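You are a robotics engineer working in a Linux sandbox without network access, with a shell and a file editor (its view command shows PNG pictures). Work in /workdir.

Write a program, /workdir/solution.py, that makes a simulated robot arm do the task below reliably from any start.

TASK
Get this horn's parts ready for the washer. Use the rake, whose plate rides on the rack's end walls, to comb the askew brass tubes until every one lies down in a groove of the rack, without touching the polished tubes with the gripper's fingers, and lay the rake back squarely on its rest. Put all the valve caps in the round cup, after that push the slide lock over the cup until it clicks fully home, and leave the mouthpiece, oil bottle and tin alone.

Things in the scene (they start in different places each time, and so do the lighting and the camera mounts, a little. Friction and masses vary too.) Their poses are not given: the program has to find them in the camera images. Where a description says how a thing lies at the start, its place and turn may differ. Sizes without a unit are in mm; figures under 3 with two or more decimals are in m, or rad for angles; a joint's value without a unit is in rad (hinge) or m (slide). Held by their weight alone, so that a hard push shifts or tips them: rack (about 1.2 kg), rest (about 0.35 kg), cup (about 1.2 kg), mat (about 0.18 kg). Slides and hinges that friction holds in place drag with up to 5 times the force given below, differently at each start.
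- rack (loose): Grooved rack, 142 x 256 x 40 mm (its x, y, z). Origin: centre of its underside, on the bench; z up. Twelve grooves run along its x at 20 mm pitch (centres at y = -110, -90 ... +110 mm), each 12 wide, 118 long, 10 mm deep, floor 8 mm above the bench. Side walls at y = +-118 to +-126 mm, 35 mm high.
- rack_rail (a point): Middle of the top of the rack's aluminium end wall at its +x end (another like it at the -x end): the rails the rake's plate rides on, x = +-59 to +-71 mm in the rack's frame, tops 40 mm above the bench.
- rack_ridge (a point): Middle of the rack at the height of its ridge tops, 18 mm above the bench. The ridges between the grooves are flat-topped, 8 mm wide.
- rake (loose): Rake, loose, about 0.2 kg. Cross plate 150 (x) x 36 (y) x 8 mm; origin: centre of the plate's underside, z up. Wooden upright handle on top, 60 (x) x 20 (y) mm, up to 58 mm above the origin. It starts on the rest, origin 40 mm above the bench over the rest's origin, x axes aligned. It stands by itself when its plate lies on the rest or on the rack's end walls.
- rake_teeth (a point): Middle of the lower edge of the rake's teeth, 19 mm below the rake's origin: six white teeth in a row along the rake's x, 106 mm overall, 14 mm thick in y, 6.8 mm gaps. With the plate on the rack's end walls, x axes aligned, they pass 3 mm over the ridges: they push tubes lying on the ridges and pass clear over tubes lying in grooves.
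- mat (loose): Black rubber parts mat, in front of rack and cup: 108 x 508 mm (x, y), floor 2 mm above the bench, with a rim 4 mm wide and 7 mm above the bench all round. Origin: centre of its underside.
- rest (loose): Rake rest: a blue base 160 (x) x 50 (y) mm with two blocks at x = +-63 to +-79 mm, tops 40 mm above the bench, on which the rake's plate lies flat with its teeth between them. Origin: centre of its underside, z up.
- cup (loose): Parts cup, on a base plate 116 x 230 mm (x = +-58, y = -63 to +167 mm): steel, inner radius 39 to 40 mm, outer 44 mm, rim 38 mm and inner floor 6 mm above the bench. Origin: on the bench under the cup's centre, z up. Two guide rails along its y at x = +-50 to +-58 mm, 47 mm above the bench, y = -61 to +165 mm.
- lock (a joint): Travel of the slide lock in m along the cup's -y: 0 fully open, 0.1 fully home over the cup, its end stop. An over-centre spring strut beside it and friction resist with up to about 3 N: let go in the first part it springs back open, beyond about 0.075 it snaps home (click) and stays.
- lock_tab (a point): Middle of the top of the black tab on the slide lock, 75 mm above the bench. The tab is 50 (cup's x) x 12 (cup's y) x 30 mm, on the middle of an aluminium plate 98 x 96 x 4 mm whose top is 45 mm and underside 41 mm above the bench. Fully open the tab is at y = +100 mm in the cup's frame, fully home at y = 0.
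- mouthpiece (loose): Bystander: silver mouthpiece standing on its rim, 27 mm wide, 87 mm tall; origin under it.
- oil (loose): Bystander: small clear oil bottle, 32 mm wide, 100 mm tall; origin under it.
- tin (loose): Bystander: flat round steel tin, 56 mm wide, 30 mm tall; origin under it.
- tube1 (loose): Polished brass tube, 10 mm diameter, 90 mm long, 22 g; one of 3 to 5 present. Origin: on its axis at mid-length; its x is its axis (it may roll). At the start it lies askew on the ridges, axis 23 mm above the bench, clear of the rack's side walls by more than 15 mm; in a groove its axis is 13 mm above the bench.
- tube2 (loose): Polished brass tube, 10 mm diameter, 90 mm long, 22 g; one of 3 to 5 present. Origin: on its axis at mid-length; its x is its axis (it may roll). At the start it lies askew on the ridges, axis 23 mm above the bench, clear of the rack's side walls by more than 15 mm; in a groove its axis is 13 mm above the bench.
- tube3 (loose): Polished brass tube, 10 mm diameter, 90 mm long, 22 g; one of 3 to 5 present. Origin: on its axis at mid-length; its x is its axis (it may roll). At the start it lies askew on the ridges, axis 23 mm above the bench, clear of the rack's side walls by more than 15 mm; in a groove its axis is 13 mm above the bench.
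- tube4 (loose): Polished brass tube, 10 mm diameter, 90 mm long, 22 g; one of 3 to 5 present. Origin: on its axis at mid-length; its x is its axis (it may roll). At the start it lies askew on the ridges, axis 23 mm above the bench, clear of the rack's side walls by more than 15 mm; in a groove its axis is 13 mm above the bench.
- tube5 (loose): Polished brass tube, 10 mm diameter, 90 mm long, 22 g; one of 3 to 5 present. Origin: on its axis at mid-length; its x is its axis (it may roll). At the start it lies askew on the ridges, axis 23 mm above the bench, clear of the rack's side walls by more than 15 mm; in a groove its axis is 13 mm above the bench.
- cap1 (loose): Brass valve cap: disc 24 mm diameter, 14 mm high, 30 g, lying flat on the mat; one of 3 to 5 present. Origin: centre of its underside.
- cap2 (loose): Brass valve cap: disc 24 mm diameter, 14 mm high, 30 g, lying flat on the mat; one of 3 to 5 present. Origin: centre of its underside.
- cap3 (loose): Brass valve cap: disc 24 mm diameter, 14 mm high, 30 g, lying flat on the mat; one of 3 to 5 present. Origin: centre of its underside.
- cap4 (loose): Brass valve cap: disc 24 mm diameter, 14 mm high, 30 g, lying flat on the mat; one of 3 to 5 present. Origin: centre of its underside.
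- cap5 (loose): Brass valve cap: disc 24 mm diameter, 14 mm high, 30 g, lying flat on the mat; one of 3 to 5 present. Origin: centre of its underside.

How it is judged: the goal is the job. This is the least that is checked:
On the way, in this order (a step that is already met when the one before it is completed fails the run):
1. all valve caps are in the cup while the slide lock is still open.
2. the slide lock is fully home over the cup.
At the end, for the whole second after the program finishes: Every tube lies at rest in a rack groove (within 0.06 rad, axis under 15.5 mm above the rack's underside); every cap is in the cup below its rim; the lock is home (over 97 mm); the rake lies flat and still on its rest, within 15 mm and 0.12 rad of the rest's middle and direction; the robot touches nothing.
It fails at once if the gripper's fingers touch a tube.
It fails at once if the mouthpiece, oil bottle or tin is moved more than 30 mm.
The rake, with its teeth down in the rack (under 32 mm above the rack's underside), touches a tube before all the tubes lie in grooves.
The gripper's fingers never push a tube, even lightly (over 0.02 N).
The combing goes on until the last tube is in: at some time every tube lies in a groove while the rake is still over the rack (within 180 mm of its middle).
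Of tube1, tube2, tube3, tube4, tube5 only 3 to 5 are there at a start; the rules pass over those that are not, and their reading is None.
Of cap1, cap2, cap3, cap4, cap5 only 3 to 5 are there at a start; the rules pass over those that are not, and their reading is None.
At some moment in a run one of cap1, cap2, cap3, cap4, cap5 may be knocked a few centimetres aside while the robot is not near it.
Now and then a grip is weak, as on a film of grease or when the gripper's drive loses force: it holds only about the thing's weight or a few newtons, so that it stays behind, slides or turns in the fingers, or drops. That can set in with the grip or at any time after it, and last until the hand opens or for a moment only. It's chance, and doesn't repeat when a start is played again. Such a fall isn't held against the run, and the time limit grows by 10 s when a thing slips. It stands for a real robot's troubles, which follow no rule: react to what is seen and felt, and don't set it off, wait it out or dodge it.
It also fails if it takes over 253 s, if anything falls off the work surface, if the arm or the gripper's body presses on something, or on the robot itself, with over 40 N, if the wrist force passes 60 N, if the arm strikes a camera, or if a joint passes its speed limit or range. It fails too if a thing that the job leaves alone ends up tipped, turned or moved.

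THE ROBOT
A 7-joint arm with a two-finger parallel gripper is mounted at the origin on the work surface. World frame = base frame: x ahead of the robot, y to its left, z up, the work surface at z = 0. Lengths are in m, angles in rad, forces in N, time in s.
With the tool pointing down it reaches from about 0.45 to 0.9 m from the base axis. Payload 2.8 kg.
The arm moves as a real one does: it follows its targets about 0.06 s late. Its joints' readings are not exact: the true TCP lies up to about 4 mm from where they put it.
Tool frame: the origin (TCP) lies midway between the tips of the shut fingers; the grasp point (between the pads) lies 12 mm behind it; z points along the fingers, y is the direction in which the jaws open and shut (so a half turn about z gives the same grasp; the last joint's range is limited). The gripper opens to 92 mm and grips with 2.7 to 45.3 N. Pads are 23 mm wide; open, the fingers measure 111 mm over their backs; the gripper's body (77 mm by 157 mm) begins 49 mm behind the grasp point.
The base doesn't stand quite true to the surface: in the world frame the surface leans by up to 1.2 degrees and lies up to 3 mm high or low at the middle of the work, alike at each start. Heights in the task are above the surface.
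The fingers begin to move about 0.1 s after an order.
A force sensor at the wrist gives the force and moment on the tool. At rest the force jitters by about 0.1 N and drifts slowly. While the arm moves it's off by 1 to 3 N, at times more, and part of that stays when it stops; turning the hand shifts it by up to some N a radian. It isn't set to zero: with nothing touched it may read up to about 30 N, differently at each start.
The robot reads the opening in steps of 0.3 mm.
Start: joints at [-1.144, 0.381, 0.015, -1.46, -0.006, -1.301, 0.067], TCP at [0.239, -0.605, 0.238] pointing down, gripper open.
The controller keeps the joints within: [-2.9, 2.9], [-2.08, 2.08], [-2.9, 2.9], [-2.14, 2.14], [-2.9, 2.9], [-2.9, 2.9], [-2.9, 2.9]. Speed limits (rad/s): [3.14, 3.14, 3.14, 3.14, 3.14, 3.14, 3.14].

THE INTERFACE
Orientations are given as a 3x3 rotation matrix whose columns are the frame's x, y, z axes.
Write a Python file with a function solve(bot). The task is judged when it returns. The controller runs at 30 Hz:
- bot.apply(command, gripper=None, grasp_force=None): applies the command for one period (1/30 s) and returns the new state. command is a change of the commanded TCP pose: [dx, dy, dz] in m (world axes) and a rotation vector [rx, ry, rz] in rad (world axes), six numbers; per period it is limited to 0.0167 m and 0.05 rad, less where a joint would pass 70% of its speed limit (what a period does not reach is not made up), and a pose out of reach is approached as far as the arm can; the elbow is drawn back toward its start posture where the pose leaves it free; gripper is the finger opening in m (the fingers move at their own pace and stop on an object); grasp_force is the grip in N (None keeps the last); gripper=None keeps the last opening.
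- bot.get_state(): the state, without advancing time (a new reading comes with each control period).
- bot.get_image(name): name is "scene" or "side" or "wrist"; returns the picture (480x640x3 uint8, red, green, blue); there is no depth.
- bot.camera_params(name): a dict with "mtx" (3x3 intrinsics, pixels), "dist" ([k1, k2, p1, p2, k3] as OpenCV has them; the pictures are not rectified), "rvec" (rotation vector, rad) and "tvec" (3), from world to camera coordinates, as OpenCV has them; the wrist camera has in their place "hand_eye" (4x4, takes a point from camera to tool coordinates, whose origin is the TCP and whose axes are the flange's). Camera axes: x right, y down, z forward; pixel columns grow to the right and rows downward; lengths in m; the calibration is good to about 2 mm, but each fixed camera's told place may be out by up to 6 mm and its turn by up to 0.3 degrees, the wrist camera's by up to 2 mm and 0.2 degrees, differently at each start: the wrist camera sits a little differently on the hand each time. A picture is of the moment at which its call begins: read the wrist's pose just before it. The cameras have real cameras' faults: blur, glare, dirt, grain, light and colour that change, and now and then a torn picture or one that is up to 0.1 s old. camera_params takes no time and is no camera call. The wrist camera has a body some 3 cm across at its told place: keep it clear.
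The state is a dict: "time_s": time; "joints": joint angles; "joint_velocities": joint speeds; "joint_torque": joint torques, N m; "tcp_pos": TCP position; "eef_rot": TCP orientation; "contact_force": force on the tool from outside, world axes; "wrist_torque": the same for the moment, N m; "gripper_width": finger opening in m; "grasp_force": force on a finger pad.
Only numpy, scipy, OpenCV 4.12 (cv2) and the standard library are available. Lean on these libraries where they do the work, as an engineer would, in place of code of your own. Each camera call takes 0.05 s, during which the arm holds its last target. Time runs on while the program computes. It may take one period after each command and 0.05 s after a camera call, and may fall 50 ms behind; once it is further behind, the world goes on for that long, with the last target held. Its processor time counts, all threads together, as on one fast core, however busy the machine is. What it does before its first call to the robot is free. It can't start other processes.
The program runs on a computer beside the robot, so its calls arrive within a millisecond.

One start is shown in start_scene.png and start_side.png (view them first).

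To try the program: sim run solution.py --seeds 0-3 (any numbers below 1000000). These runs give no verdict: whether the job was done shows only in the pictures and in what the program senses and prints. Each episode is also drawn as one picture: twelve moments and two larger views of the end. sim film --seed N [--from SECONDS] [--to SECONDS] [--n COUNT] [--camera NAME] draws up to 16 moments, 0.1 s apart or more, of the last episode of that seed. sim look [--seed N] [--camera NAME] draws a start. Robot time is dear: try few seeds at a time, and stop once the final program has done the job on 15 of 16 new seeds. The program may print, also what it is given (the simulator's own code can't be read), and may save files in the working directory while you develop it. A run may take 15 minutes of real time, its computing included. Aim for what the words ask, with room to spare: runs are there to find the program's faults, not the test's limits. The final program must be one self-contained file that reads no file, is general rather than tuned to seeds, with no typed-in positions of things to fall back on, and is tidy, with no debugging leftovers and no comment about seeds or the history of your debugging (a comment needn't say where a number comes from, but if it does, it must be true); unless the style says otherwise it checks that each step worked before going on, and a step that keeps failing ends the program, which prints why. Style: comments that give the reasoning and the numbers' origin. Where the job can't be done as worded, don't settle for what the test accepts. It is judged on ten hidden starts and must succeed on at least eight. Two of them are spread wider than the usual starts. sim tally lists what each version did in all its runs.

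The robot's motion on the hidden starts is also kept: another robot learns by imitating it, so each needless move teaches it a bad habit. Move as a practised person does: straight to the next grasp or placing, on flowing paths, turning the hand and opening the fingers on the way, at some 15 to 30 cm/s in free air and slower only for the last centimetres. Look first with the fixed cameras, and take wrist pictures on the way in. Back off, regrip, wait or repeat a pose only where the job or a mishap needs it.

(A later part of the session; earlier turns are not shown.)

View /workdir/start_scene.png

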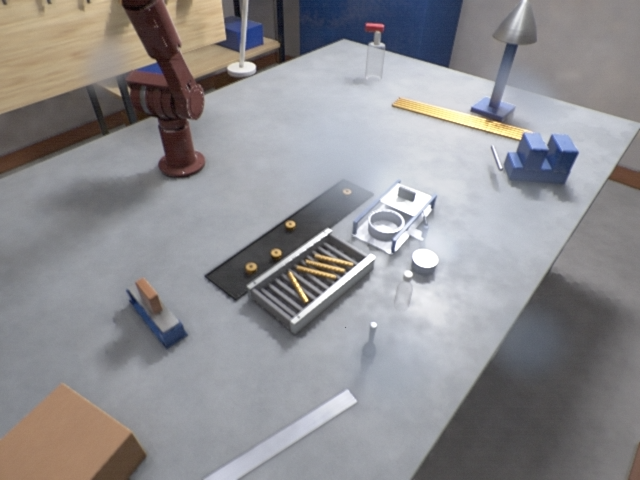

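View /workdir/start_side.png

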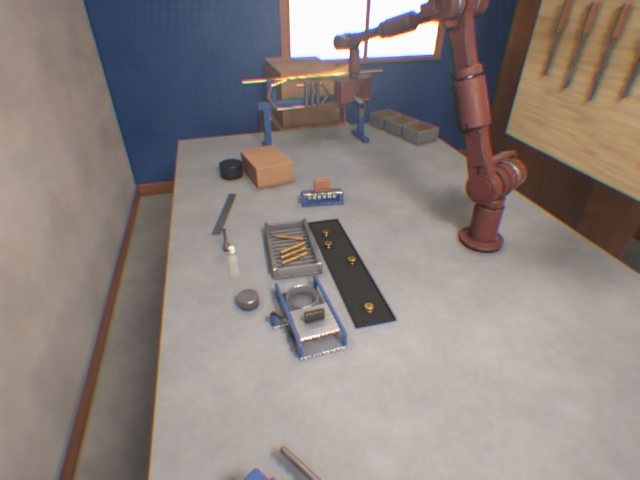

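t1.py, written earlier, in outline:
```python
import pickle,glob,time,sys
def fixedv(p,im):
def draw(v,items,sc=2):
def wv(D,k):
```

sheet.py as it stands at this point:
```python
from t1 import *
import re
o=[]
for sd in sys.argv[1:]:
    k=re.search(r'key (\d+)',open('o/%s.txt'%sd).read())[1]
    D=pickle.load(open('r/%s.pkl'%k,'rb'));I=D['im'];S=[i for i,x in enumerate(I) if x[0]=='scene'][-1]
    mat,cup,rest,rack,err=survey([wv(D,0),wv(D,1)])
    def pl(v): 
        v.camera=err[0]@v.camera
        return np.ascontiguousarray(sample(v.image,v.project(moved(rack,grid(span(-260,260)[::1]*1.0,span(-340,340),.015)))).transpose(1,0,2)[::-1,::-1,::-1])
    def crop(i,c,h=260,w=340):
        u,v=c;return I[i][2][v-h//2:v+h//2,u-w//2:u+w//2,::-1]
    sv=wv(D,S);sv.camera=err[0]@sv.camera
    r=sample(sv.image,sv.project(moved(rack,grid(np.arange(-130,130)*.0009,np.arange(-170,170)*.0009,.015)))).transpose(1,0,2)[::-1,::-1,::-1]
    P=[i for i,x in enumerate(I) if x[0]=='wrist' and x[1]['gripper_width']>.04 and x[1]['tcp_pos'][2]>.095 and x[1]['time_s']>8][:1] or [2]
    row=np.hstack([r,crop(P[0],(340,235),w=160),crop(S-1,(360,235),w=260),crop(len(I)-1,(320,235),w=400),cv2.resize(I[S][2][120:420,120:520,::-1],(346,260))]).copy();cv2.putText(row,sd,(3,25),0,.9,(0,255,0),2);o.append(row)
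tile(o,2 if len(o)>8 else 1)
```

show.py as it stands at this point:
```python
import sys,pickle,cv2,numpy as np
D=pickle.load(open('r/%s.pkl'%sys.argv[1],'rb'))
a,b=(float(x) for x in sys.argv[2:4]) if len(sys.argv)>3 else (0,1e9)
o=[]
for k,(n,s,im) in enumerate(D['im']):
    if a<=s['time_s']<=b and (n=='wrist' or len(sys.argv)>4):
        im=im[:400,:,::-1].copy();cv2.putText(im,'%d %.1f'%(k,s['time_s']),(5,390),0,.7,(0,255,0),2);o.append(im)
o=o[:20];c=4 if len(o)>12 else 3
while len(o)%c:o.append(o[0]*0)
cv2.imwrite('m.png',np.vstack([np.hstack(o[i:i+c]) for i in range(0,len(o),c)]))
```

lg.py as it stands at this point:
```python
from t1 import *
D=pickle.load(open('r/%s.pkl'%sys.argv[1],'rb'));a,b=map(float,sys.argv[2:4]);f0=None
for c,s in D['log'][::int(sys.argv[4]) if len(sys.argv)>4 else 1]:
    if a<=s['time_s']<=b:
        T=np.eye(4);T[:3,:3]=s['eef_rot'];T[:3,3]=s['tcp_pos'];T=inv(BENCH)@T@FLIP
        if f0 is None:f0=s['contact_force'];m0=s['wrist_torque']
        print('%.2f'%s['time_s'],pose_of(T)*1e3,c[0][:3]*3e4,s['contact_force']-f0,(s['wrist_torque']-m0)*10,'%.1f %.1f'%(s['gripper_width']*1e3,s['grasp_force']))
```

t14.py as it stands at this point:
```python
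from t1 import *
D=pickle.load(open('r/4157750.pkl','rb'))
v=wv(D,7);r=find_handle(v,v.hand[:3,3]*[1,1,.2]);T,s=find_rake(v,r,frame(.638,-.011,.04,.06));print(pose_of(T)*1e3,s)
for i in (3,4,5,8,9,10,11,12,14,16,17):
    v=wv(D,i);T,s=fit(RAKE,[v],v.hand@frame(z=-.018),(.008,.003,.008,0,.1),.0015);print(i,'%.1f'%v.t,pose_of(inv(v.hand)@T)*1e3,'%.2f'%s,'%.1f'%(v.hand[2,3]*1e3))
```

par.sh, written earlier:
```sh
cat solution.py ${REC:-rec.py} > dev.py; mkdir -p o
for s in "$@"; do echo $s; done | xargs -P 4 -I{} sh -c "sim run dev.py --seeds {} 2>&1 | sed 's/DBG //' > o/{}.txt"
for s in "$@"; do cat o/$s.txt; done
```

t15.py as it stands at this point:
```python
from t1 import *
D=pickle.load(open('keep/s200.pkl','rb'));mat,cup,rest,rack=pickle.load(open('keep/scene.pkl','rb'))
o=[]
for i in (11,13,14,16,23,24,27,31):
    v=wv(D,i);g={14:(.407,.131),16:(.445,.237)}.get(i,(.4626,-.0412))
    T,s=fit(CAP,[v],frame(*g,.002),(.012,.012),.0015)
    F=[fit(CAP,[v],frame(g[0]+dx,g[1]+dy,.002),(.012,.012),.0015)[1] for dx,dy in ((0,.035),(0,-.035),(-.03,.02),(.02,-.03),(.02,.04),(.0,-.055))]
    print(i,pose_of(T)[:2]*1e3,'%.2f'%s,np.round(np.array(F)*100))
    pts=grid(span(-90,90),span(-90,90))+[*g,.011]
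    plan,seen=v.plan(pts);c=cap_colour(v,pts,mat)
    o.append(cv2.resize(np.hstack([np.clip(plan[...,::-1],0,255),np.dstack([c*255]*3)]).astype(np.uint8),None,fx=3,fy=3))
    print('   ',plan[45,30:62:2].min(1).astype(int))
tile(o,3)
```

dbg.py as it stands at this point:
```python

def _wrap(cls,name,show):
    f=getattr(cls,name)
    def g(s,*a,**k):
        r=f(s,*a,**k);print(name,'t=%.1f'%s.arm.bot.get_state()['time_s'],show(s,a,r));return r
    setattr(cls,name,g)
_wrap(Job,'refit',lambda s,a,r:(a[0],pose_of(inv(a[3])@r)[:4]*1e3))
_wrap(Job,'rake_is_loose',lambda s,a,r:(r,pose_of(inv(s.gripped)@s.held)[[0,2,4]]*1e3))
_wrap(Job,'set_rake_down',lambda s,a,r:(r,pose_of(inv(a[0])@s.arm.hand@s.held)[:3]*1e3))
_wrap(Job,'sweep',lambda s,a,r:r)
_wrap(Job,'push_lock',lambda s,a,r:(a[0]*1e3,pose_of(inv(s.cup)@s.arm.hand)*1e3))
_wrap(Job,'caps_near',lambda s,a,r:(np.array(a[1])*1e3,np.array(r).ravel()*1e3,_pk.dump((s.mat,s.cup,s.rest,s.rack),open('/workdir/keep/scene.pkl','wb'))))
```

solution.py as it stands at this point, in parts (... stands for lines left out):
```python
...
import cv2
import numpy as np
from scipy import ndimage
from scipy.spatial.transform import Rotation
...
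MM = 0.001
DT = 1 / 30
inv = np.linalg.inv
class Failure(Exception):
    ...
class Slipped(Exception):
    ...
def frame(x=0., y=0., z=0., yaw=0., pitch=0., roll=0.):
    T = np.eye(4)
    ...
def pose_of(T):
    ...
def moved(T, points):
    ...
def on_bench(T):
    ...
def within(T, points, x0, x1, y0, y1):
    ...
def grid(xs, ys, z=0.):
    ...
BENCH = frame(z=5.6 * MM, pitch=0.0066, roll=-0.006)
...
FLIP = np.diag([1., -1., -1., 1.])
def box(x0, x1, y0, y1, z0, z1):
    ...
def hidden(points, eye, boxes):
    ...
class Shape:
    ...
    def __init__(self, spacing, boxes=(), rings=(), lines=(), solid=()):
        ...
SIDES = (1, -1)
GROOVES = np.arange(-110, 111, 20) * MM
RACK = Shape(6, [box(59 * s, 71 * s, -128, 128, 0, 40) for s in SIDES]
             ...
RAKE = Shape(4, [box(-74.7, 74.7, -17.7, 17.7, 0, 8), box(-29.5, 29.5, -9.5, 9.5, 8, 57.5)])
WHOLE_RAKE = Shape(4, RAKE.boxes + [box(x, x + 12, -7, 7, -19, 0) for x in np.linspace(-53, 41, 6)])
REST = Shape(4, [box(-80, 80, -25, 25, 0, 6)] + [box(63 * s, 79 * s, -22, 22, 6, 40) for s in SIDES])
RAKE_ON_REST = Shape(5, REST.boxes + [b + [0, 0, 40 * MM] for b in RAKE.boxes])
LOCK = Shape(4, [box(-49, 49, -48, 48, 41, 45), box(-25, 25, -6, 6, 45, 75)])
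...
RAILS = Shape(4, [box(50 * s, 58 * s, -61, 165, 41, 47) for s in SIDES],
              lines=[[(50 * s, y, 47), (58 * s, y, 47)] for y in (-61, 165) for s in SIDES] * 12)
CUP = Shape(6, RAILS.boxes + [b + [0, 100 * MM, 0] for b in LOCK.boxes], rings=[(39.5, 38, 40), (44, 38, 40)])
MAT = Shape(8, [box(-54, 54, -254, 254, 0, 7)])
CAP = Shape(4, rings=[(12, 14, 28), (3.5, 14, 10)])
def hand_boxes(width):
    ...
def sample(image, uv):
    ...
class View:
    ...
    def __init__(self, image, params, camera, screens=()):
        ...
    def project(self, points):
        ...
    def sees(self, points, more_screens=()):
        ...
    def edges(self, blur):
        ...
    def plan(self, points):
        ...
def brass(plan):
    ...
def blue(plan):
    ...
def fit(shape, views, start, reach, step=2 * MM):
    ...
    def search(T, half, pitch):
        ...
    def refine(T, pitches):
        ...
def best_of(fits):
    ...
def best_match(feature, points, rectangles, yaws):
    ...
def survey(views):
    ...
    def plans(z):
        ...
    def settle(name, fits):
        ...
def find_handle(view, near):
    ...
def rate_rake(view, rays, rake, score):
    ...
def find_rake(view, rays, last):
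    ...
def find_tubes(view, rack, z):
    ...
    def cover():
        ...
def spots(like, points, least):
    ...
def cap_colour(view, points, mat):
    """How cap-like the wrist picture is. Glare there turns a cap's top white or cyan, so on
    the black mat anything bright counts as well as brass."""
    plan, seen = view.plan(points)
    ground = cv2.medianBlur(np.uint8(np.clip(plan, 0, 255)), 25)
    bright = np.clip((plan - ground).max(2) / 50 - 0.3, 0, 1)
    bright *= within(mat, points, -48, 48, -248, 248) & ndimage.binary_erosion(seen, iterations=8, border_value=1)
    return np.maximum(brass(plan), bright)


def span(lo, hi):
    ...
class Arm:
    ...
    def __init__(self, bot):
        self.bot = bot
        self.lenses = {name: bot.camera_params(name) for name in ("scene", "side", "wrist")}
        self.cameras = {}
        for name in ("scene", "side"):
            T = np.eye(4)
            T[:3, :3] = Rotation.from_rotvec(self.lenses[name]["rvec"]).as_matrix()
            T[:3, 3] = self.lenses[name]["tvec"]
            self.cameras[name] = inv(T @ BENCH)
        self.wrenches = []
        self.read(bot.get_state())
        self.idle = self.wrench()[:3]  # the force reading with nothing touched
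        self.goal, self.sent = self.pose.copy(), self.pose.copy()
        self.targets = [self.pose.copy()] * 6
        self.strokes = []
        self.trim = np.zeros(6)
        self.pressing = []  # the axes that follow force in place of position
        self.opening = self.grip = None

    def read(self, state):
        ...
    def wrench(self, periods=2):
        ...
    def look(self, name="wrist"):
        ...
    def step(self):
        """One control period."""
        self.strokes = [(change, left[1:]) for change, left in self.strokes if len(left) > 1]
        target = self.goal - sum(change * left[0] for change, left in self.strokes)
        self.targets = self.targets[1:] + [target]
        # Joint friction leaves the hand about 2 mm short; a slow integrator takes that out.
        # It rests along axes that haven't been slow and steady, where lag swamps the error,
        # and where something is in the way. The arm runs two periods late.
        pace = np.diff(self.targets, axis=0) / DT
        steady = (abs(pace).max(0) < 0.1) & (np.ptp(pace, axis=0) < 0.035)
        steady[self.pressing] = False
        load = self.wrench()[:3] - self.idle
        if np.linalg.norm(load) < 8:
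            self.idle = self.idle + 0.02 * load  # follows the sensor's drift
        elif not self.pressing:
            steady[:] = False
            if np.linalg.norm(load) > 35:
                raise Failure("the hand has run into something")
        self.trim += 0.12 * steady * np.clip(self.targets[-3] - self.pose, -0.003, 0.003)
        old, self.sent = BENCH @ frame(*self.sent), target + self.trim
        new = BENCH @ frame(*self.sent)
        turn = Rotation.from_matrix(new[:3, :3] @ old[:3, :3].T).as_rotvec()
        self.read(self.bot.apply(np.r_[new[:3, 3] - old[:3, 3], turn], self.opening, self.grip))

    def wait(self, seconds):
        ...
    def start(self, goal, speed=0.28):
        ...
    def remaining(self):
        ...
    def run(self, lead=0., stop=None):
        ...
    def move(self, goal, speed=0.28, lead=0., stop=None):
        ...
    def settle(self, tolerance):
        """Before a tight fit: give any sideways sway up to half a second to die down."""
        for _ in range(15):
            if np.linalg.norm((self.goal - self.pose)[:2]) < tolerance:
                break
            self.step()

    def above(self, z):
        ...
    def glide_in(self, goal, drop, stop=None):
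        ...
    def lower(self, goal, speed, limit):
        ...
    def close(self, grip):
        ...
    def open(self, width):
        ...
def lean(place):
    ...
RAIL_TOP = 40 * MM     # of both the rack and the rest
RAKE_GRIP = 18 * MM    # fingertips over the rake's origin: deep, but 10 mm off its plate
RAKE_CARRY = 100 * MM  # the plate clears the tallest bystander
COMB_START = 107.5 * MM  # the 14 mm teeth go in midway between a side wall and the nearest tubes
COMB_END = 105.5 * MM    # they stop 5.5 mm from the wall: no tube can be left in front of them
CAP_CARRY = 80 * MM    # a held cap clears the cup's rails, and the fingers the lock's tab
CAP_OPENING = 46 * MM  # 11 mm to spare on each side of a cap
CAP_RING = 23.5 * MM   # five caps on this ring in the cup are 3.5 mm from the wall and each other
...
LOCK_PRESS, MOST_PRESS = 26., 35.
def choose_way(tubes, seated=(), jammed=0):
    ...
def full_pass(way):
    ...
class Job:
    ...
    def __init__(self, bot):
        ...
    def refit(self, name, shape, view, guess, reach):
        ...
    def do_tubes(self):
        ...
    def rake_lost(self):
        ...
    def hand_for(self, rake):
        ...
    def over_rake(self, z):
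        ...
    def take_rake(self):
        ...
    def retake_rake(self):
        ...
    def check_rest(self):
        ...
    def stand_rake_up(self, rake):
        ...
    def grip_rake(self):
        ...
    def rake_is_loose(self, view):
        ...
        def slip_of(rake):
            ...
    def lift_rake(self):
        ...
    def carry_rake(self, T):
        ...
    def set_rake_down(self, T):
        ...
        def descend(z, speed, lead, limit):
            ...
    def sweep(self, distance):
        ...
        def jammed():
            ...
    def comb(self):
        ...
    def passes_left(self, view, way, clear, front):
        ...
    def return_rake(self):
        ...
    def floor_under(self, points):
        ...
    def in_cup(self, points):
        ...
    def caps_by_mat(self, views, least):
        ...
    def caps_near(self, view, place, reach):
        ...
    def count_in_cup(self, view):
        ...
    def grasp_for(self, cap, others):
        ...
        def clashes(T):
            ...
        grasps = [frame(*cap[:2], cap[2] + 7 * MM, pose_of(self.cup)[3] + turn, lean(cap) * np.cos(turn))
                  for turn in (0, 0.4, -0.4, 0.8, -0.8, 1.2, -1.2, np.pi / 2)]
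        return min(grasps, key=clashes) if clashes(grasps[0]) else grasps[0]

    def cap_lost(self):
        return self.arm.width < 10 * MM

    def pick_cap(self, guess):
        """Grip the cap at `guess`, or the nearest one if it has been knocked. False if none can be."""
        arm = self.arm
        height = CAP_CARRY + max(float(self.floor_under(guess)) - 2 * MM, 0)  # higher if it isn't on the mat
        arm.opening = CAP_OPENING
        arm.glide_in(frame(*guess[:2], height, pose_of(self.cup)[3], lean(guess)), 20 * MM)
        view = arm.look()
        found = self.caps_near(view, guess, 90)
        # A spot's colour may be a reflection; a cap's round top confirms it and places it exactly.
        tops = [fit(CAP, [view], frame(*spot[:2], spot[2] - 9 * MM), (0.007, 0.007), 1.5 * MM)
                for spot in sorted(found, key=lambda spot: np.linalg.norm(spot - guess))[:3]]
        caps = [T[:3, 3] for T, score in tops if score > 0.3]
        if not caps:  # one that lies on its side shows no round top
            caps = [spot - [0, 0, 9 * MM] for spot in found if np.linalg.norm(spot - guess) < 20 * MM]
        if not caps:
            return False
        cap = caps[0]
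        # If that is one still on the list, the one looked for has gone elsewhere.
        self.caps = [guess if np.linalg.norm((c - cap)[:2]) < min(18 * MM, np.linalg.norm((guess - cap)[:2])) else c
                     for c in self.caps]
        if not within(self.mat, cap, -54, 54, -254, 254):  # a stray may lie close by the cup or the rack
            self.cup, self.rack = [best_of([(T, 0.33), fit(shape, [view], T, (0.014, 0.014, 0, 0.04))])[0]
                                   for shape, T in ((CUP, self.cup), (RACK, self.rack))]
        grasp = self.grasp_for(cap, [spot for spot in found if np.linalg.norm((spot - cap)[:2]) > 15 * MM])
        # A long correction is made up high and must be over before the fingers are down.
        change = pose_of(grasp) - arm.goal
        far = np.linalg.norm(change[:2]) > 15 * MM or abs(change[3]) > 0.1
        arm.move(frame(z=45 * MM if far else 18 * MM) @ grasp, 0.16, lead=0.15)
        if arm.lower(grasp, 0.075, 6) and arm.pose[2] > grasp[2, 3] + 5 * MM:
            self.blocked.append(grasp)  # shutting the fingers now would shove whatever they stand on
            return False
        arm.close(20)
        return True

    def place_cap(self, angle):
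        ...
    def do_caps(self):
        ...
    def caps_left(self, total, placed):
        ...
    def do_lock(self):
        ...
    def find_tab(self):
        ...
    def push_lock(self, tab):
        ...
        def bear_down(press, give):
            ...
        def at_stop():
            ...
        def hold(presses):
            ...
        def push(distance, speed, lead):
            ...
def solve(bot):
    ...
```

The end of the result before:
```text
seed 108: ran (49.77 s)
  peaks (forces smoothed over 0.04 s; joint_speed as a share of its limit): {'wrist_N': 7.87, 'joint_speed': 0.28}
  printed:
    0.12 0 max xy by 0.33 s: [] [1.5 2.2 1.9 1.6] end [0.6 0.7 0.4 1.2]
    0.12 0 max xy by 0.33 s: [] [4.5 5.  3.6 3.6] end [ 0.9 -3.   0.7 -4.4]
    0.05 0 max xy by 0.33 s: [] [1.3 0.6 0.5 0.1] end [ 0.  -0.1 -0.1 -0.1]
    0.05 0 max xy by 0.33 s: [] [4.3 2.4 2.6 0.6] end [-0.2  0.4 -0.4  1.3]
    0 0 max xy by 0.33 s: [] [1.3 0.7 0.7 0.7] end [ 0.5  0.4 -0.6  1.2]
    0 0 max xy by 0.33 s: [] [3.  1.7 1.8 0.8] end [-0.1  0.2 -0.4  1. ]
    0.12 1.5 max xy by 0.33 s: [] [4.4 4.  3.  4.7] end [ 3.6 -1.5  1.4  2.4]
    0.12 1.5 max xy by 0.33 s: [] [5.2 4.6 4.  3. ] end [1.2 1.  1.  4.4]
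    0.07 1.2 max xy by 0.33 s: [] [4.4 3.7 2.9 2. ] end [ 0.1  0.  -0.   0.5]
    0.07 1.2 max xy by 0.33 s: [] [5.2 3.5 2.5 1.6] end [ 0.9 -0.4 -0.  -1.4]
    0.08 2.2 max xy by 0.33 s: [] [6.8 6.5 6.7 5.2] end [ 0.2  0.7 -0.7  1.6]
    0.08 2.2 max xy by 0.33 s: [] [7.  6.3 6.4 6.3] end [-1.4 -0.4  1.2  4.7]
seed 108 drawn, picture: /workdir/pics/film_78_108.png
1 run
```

```bash
cd /workdir && python3 - <<'E'
s=open('solution.py').read()
def rep(a,b):
    global s
    assert s.count(a)==1,a
    s=s.replace(a,b)
rep("self.trim += 0.12 * steady","self.trim += 0.03 * steady")
rep('''        # Joint friction leaves the hand about 2 mm short; a slow integrator takes that out.
        # It rests along axes that haven't been slow and steady, where lag swamps the error,
        # and where something is in the way. The arm runs two periods late.
''','''        # Joint friction leaves the hand a little short; an integrator takes that out, slow enough
        # not to feed the arm's 1.6 Hz sway. It rests along axes that haven't been steady, where
        # lag swamps the error, and when something is in the way. The arm runs two periods late.
''')
rep('''        self.read(self.bot.apply(np.r_[new[:3, 3] - old[:3, 3], turn], self.opening, self.grip))
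''','''        before = self.pose
        self.read(self.bot.apply(np.r_[new[:3, 3] - old[:3, 3], turn], self.opening, self.grip))
        self.velocity = (self.pose - before) / DT
''')
rep("        self.trim = np.zeros(6)\n","        self.trim, self.velocity = np.zeros(6), np.zeros(6)\n")
rep('''            if np.linalg.norm((self.goal - self.pose)[:2]) < tolerance:
''','''            # A sway at 10 rad/s swings out by a tenth of its speed.
            if np.linalg.norm([(self.goal - self.pose)[:2], self.velocity[:2] / 10]) < tolerance:
''')
rep('''    bright = np.clip((plan - ground).max(2) / 50 - 0.3, 0, 1)
''','''    room = np.clip(250. - ground, 20, 50)  # the glare's halo can leave the mat nearly white too
    bright = np.clip(((plan - ground) / room).max(2) - 0.3, 0, 1)
''')
a=s.index("    def pick_cap(self, guess):");b=s.index("        # If that is one still on the list")
s=s[:a]+'''    def find_cap(self, view, guess):
        """The place of the cap at `guess`, or of the nearest one if it has been knocked, or None;
        and all the cap-like spots around."""
        found = sorted(self.caps_near(view, guess, 90), key=lambda spot: np.linalg.norm(spot - guess))
        # A spot's colour may be a reflection; a cap's round top confirms it and places it exactly.
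        tops = [fit(CAP, [view], frame(*spot[:2], spot[2] - 9 * MM), (0.007, 0.007), 1.5 * MM) for spot in found[:3]]
        caps = [T[:3, 3] for T, score in tops if score > 0.3]
        if not caps or np.linalg.norm((caps[0] - guess)[:2]) > 30 * MM:
            # Under strong glare only a faint outline is left: it scores about 0.25, bare mat about 0.1.
            top, score = fit(CAP, [view], frame(*guess[:2], self.floor_under(guess)), (0.012, 0.012), 1.5 * MM)
            if score > 0.19:
                return top[:3, 3], found
        # One that lies on its side shows no round top at all.
        caps += [spot - [0, 0, 9 * MM] for spot in found if np.linalg.norm(spot - guess) < 20 * MM]
        return (caps[0] if caps else None), found

    def pick_cap(self, guess):
        """Look for a cap on the way in to `guess`, and grip it. False if that can't be done."""
        arm = self.arm
        height = CAP_CARRY + max(self.floor_under(guess) - 2 * MM, 0)  # higher if it isn't on the mat
        arm.opening = CAP_OPENING
        for back in (0, 35 * MM):  # from another place the glare is different and less is hidden
            place = guess - [back, 0, 0]
            arm.glide_in(frame(*place[:2], height + back, pose_of(self.cup)[3], lean(place)), 20 * MM)
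            view = arm.look()
            cap, found = self.find_cap(view, guess)
            if cap is not None:
                break
        else:
            return False
'''+s[b:]
open('solution.py','w').write(s)
E
sed -n '/def pick_cap/,/def place_cap/p' solution.py
cat > t17.py <<'E'
from t1 import *
D=pickle.load(open('keep/s200.pkl','rb'));J=Job.__new__(Job);J.mat,J.cup,J.rest,J.rack=pickle.load(open('keep/scene.pkl','rb'))
for i in (11,13,14,16,18,23,24,27,31):
    v=wv(D,i);g=np.array({14:(.407,.131,.01),16:(.445,.237,.01),18:(.4636,.3168,.01)}.get(i,(.4626,-.0412,.01)))
    c,f=J.find_cap(v,g);c2,f2=J.find_cap(wv(D,i),g+[-.01,-.04,0])
    print(i,c*1e3,np.array(f).ravel()*1e3,'knocked:',None if c2 is None else c2*1e3)
# bare-mat outline scores over all recordings
S=[];rng=np.random.default_rng(0)
for f in glob.glob('r/*.pkl'):
    D=pickle.load(open(f,'rb'))
    if len(D['im'])<14:continue
    try: mat=survey([wv(D,0),wv(D,1)])[0]
    except Exception: continue
    for i,x in enumerate(D['im']):
        if x[0]=='wrist' and .044<x[1]['gripper_width']<.048 and x[1]['tcp_pos'][2]<.085:
            v=wv(D,i);h=v.hand[:2,3]
            for dy in (-.038,.038):
                p=moved(inv(mat),np.r_[h+[0,dy],0]);p[0]=rng.uniform(-.035,.035);p=moved(mat,p)
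                S.append(fit(CAP,[v],frame(*p[:2],.002),(.012,.012),.0015)[1])
print(len(S),np.sort(S)[-25:]*100,np.median(S))
E
python3 t17.py
```

```text
    def pick_cap(self, guess):
        """Look for a cap on the way in to `guess`, and grip it. False if that can't be done."""
        arm = self.arm
        height = CAP_CARRY + max(self.floor_under(guess) - 2 * MM, 0)  # higher if it isn't on the mat
        arm.opening = CAP_OPENING
        for back in (0, 35 * MM):  # from another place the glare is different and less is hidden
            place = guess - [back, 0, 0]
            arm.glide_in(frame(*place[:2], height + back, pose_of(self.cup)[3], lean(place)), 20 * MM)
            view = arm.look()
            cap, found = self.find_cap(view, guess)
            if cap is not None:
                break
        else:
            return False
        # If that is one still on the list, the one looked for has gone elsewhere.
        self.caps = [guess if np.linalg.norm((c - cap)[:2]) < min(18 * MM, np.linalg.norm((guess - cap)[:2])) else c
                     for c in self.caps]
        if not within(self.mat, cap, -54, 54, -254, 254):  # a stray may lie close by the cup or the rack
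            self.cup, self.rack = [best_of([(T, 0.33), fit(shape, [view], T, (0.014, 0.014, 0, 0.04))])[0]
                                   for shape, T in ((CUP, self.cup), (RACK, self.rack))]
        grasp = self.grasp_for(cap, [spot for spot in found if np.linalg.norm((spot - cap)[:2]) > 15 * MM])
        # A long correction is made up high and must be over before the fingers are down.
        change = pose_of(grasp) - arm.goal
        far = np.linalg.norm(change[:2]) > 15 * MM or abs(change[3]) > 0.1
        arm.move(frame(z=45 * MM if far else 18 * MM) @ grasp, 0.16, lead=0.15)
        if arm.lower(grasp, 0.075, 6) and arm.pose[2] > grasp[2, 3] + 5 * MM:
            self.blocked.append(grasp)  # shutting the fingers now would shove whatever they stand on
            return False
        arm.close(20)
        return True

    def place_cap(self, angle):
11 [465.2 -41.3   2. ] [466.6 -39.2  11.  464.6  30.8  11. ] knocked: None
13 [465.3 -41.2   2. ] [466.6 -39.2  11. ] knocked: None
14 [408. 135.   2.] [407. 135.  11.] knocked: None
16 [447.9 242.4   2. ] [447. 243.  11. 467. 319.  11.] knocked: [447.9 242.4   2. ]
18 [467.9 322.1   2. ] [467.6 322.8  11. ] knocked: [467.9 322.1   2. ]
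23 [465.4 -41.4   2. ] [466.6 -39.2  11. ] knocked: None
24 [465.3 -41.    2. ] [464.6 -39.2  11. ] knocked: None
27 [465.6 -41.1   2. ] [466.6 -39.2  11. ] knocked: None
31 [465.4 -41.1   2. ] [466.6 -39.2  11. ] knocked: None
112 [ 9.8 10.  10.2 10.3 11.  11.1 12.1 12.1 12.2 12.3 12.4 12.5 14.1 15.2 15.8 16.9 17.1 19.9 20.6 20.8 22.2 23.  29.9 31.7 39.2] 0.06306681409478188
```

```bash
cd /workdir && python3 - <<'E'
s=open('solution.py').read()
def rep(a,b):
    global s
    assert s.count(a)==1,a
    s=s.replace(a,b)
rep('''        tops = [fit(CAP, [view], frame(*spot[:2], spot[2] - 9 * MM), (0.007, 0.007), 1.5 * MM) for spot in found[:3]]
        caps = [T[:3, 3] for T, score in tops if score > 0.3]
''','''        # That scores about 0.6, or 0.25 under strong glare; bare mat mostly scores under 0.15.
        tops = [fit(CAP, [view], frame(*spot[:2], spot[2] - 9 * MM), (0.007, 0.007), 1.5 * MM)
                for spot in found[:3]]
        caps = [T[:3, 3] for T, score in tops if score > 0.21]
''')
rep('''            # Under strong glare only a faint outline is left: it scores about 0.25, bare mat about 0.1.
''','''            # Glare may have taken all its colour, and left only the outline.
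''')
rep("if score > 0.19:","if score > 0.21:")
open('solution.py','w').write(s)
E
sed -i '/caps_near/d' dbg.py; cat >> dbg.py <<'E'
_wrap(Job,'place_cap',lambda s,a,r:(r,(s.arm.pose-s.arm.goal)[:3]*1e3))
_c=Arm.close
def _cl(s,g):
    print('close err',(s.pose-s.goal)[:4]*1e3);_c(s,g)
Arm.close=_cl
E
cat rec.py dbg.py > rec2.py; REC=rec2.py sh par.sh 200 108 | sed 's/array//g; s/np.[A-Za-z0-9]*_*//g' | grep -v "is_loose\|'cup'" | cut -c1-170; python3 sheet.py 200 108
```

View /workdir/m.png

```text
seed 200: ran (47.43 s, 0.25 s of it while the program computed)
  peaks (forces smoothed over 0.04 s; joint_speed as a share of its limit): {'wrist_N': 29.76, 'joint_speed': 0.27}
  printed:
    refit t=2.5 ('rake', ([ -5.8, -10.4,  -1.2,  18.6]))
    close err [-2.5 -2.1 -1.6 -3.7]
    refit t=6.4 ('rack', ([ 3.8, -0.3, -1.6, 12.2]))
    set_rake_down t=7.8 (, ([ 0.7,  0.3, 39.8]))
    sweep t=11.9 True
    refit t=12.4 ('rack', ([-1.8,  0.8, -2.2, -2. ]))
    set_rake_down t=14.9 (, ([ 0.2,  0.2, 40.1]))
    close err [-0.5 -0.2 -1.2  0.5]
    place_cap t=21.2 (True, ([-0.2,  1.8, -1.6]))
    close err [-0.8 -1.1 -1.2 -3.4]
    place_cap t=26.8 (True, ([ 1.2, -1.3, -1.5]))
    close err [-0.  -0.1 -0.9 -1.3]
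    place_cap t=31.9 (True, ([ 0.2, -0.1, -1.5]))
    close err [-0.1 -0.1 -1.2  0.2]
    place_cap t=36.5 (True, ([ 0.6, -0. , -1.7]))
    close err [ 0.  -0.1 -1.1 -0.8]
    place_cap t=40.9 (True, ([ 0.6, -0.7, -1.8]))
    push_lock t=45.4 (100.0, ([-2.7, 15.6, 44.5, -3.7, -4.4,  0.3]))
    Done: tubes in their grooves, rake on its rest, caps in the cup, lock home.
    key 3760125
seed 200 drawn, picture: /workdir/pics/film_79_200.png
1 run
seed 108: ran (49.37 s, 0.23 s of it while the program computed)
  peaks (forces smoothed over 0.04 s; joint_speed as a share of its limit): {'wrist_N': 33.84, 'joint_speed': 0.23}
  printed:
    refit t=2.4 ('rake', ([-8.5, -8. , -2.6,  8.4]))
    close err [-0.6  0.  -2.1 -0.2]
    refit t=6.4 ('rack', ([ 2. ,  0.1, -2.4,  2. ]))
    set_rake_down t=7.5 (, ([ 1.9, -0.4, 43.8]))
    sweep t=8.0 True
    set_rake_down t=9.6 (, ([ 0.4,  0.3, 40.3]))
    Picking the rake up again: it is loose in the fingers.
    close err [-0.3 -0.  -1.1  0.1]
    refit t=13.5 ('rack', ([-0.2,  0.1, -2.4, -0. ]))
    set_rake_down t=14.4 (, ([ 1.6, -0.3, 40.5]))
    sweep t=18.5 True
    refit t=19.0 ('rack', ([-0.4,  0.8, -3. , -2. ]))
    set_rake_down t=21.6 (, ([ 0.2, -0.2, 40.7]))
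    close err [-0.8  0.3 -1.4  0.3]
    place_cap t=27.9 (True, ([-0.6,  1.3, -1.6]))
    close err [-0.3 -0.4 -1.1 -1.8]
    place_cap t=33.4 (True, ([ 0.5, -2.1, -1.4]))
    close err [ 0.3 -2.  -1.1 -4.4]
    place_cap t=38.0 (True, ([ 0.1, -0. , -1.6]))
    close err [-0.1  0.3 -1.2 -0.4]
    place_cap t=42.9 (True, ([ 0.3, -0.1, -1.6]))
    push_lock t=47.4 (100.0, ([-3. , 15.5, 44.4, -3.3, -4. , -2.4]))
    Done: tubes in their grooves, rake on its rest, caps in the cup, lock home.
    key 3768722
seed 108 drawn, picture: /workdir/pics/film_80_108.png
1 run
```

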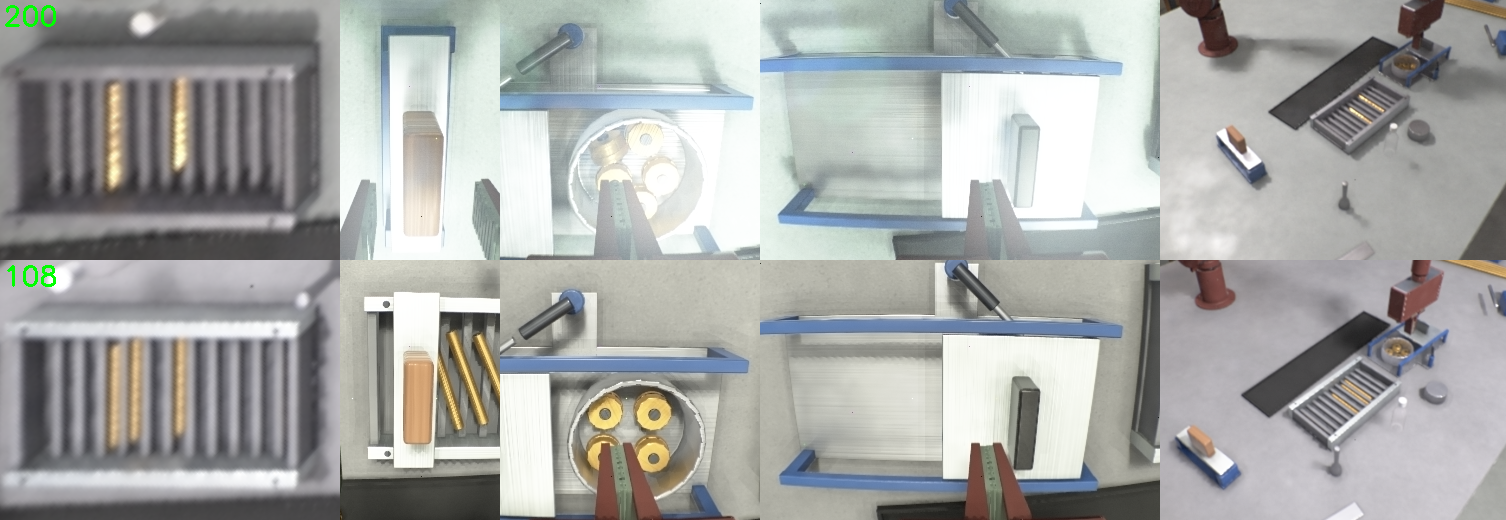

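```bash
cd /workdir && python3 show.py 3768722 3 25; python3 lg.py 3768722 6.9 9.7 3 | cut -c1-130; cat > t14.py <<'E'
from t1 import *
D=pickle.load(open('r/3768722.pkl','rb'))
for i in (3,4,5,6,8,9,10,11):
    v=wv(D,i);T,s=fit(RAKE,[v],v.hand@frame(z=-.02),(.008,.003,.012,0,.14),.0015);print(i,'%.1f'%v.t,pose_of(inv(v.hand)@T)*1e3,'%.2f'%s,'%.1f'%(v.hand[2,3]*1e3))
E
python3 t14.py
```

View /workdir/m.png

```text
6.97 [641.7  42.1  75.9 -35.5   3.6  -0.6] [ 0.  -1.3  2.1] [0. 0. 0.] [0. 0. 0.] 19.8 40.0
7.07 [641.3  40.3  75.9 -38.1   4.5  -0.9] [  0.3  -0.  -32.4] [-0.1 -0.2  0.1] [ 0.1 -0.1  0.1] 19.8 40.0
7.17 [641.3  38.5  73.3 -40.8   5.9  -1.8] [  0.2   1.5 -60.8] [-0.3 -0.1  0.7] [-0.6 -0.1  0.1] 19.8 30.5
7.27 [644.1  39.6  68.2 -40.1  -0.9   0.1] [ -1.3   1.5 -62. ] [0.3 0.4 0.4] [ 0.  -0.2  0.1] 19.8 16.4
7.37 [644.   40.6  62.5 -38.8  -0.9   0.3] [ -2.5   0.5 -20.9] [0.2 0.5 3.2] [-0.4 -0.3  0. ] 19.8 16.3
7.47 [643.9  40.6  60.7 -38.4  -1.1  -0.3] [ -2.    0.3 -22.5] [-0.3 -0.1  3.3] [-0.9 -0.2 -0.2] 19.8 16.3
7.57 [643.4  40.8  59.2 -37.8  -0.9   0.2] [ -2.  -10.6   0.5] [0.1 0.1 0.4] [-0.1 -0.6  0.1] 19.8 16.3
7.67 [642.6  40.9  59.1 -34.6   1.1   0.4] [ -2.8 -53.2  -1.1] [0.2 0.2 2.1] [ 0.1 -0.6  0. ] 19.8 16.3
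7.77 [642.1  39.1  59.  -29.7   1.9   1.2] [ -2.5 -57.6   0.7] [0.2 1.2 3.2] [ 1.3 -0.4  0.1] 19.8 16.3
7.87 [641.5  31.8  58.7 -28.3   3.   -0.1] [ -2.3 -57.6   0.8] [0.3 0.2 3.3] [ 0.7 -0.3  0.1] 19.8 16.3
7.97 [641.   24.7  58.5 -32.4   3.9  -0.6] [ -0.9 -29.5   0.7] [-0.1  0.   3.2] [ 0.6 -0.2  0.1] 19.8 16.3
8.07 [640.8  19.3  58.5 -38.3   4.2  -0.7] [0.3 0.  3.7] [-0.4  0.4  2.7] [ 0.5 -0.4  0.1] 19.8 16.3
8.17 [639.9  17.8  58.7 -41.2   6.3  -0.8] [ 1.   3.1 74.1] [ 0.5  0.7 -0.7] [ 0.3 -0.4  0.1] 19.8 16.3
8.27 [637.   18.   65.6 -41.1  13.3  -1.3] [  3.9   3.8 177.2] [ 0.1  0.4 -1.1] [ 0.4 -0.2  0.1] 19.8 40.0
8.37 [637.   18.6  84.5 -40.1  14.5  -1.7] [  4.    3.7 196.7] [ 0.7 -0.1 -1. ] [ 0.  -0.2  0.1] 19.8 40.0
8.47 [639.7  19.3 104.3 -39.5   6.2  -0.6] [  2.9   2.5 111.4] [-0.2  0.4  0.7] [ 0.  -0.1 -0. ] 19.8 40.0
8.62 [641.   20.3 115.4 -38.6   2.7   0.1] [-1.4  0.9 -0.6] [ 0.   0.1 -0.2] [0.2 0.1 0. ] 19.8 40.0
8.72 [640.4  20.7 115.3 -37.8   3.5  -0.4] [ -6.8  -0.7 -96.7] [-0.9  0.3 -0.1] [0.2 0.7 0.1] 19.8 40.0
8.82 [643.4  21.5 107.5 -36.8 -12.9   1.2] [ -11.8   -1.6 -119.2] [1.  0.1 0.4] [ 0.1 -0.8  0. ] 19.8 40.0
8.92 [639.9  21.5  94.6 -35.9 -10.2   0.2] [ -7.1  -1.4 -69.9] [-0.1  0.  -0.5] [ 0.1 -0.1  0.1] 19.8 40.0
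9.02 [638.2  21.4  87.3 -35.6  -9.   -0.3] [ 0.6 -0.5 -3.6] [-0.2 -0.3 -1.1] [0.1 0.3 0.1] 19.8 40.0
9.12 [639.3  21.5  86.2 -35.4 -12.5  -0.1] [ -0.3  -0.8 -52.5] [-0.2  0.2  0.1] [0.1 0.  0.1] 19.8 40.0
9.22 [639.6  21.5  81.1 -35.5 -13.3   0.1] [ -1.1  -0.8 -61.7] [ 0.1 -0.1  0. ] [-0.   0.2 -0. ] 19.8 40.0
9.32 [639.2  21.4  74.3 -35.6 -12.3   0. ] [ -0.6  -0.8 -52.8] [-0.3  0.5 -0.4] [0.1 0.1 0.1] 19.8 40.0
9.42 [638.9  21.3  69.4 -35.7 -11.3  -0. ] [ -0.1  -0.5 -16.2] [-0.5 -0.1 -0.7] [0.  0.2 0.1] 19.8 40.0
9.52 [639.2  21.3  67.7 -35.7 -12.5  -0. ] [ -0.3  -0.4 -20.9] [-0.1  0.1  0.1] [0.1 0.1 0.1] 19.8 40.0
9.62 [639.4  21.2  66.  -36.  -12.8  -0.1] [ -0.5  -0.4 -21.3] [-0.2  0.1  3. ] [ 0.1  2.8 -0. ] 19.8 40.0
3 3.5 [  1.7  -0.1 -19.4  -0.  -15.9   0. ] 0.58 55.9
4 4.1 [  1.6  -0.2 -19.2  -0.  -14.4   0. ] 0.55 110.5
5 6.3 [  1.5  -0.5 -20.   -0.  -23.1   0. ] 0.49 103.1
6 8.5 [  4.   -0.1 -28.4   0.  -56.3  -0. ] 0.54 109.2
8 12.4 [  0.8  -0.4 -21.2   0.  -18.8  -0. ] 0.53 56.9
9 12.9 [  0.9  -0.4 -21.2   0.  -24.5  -0. ] 0.51 110.9
10 13.5 [  0.8  -0.4 -27.6   0.  -69.3  -0. ] 0.51 104.6
11 19.0 [  1.    0.  -23.3   0.  -28.9  -0. ] 0.55 114.2
```

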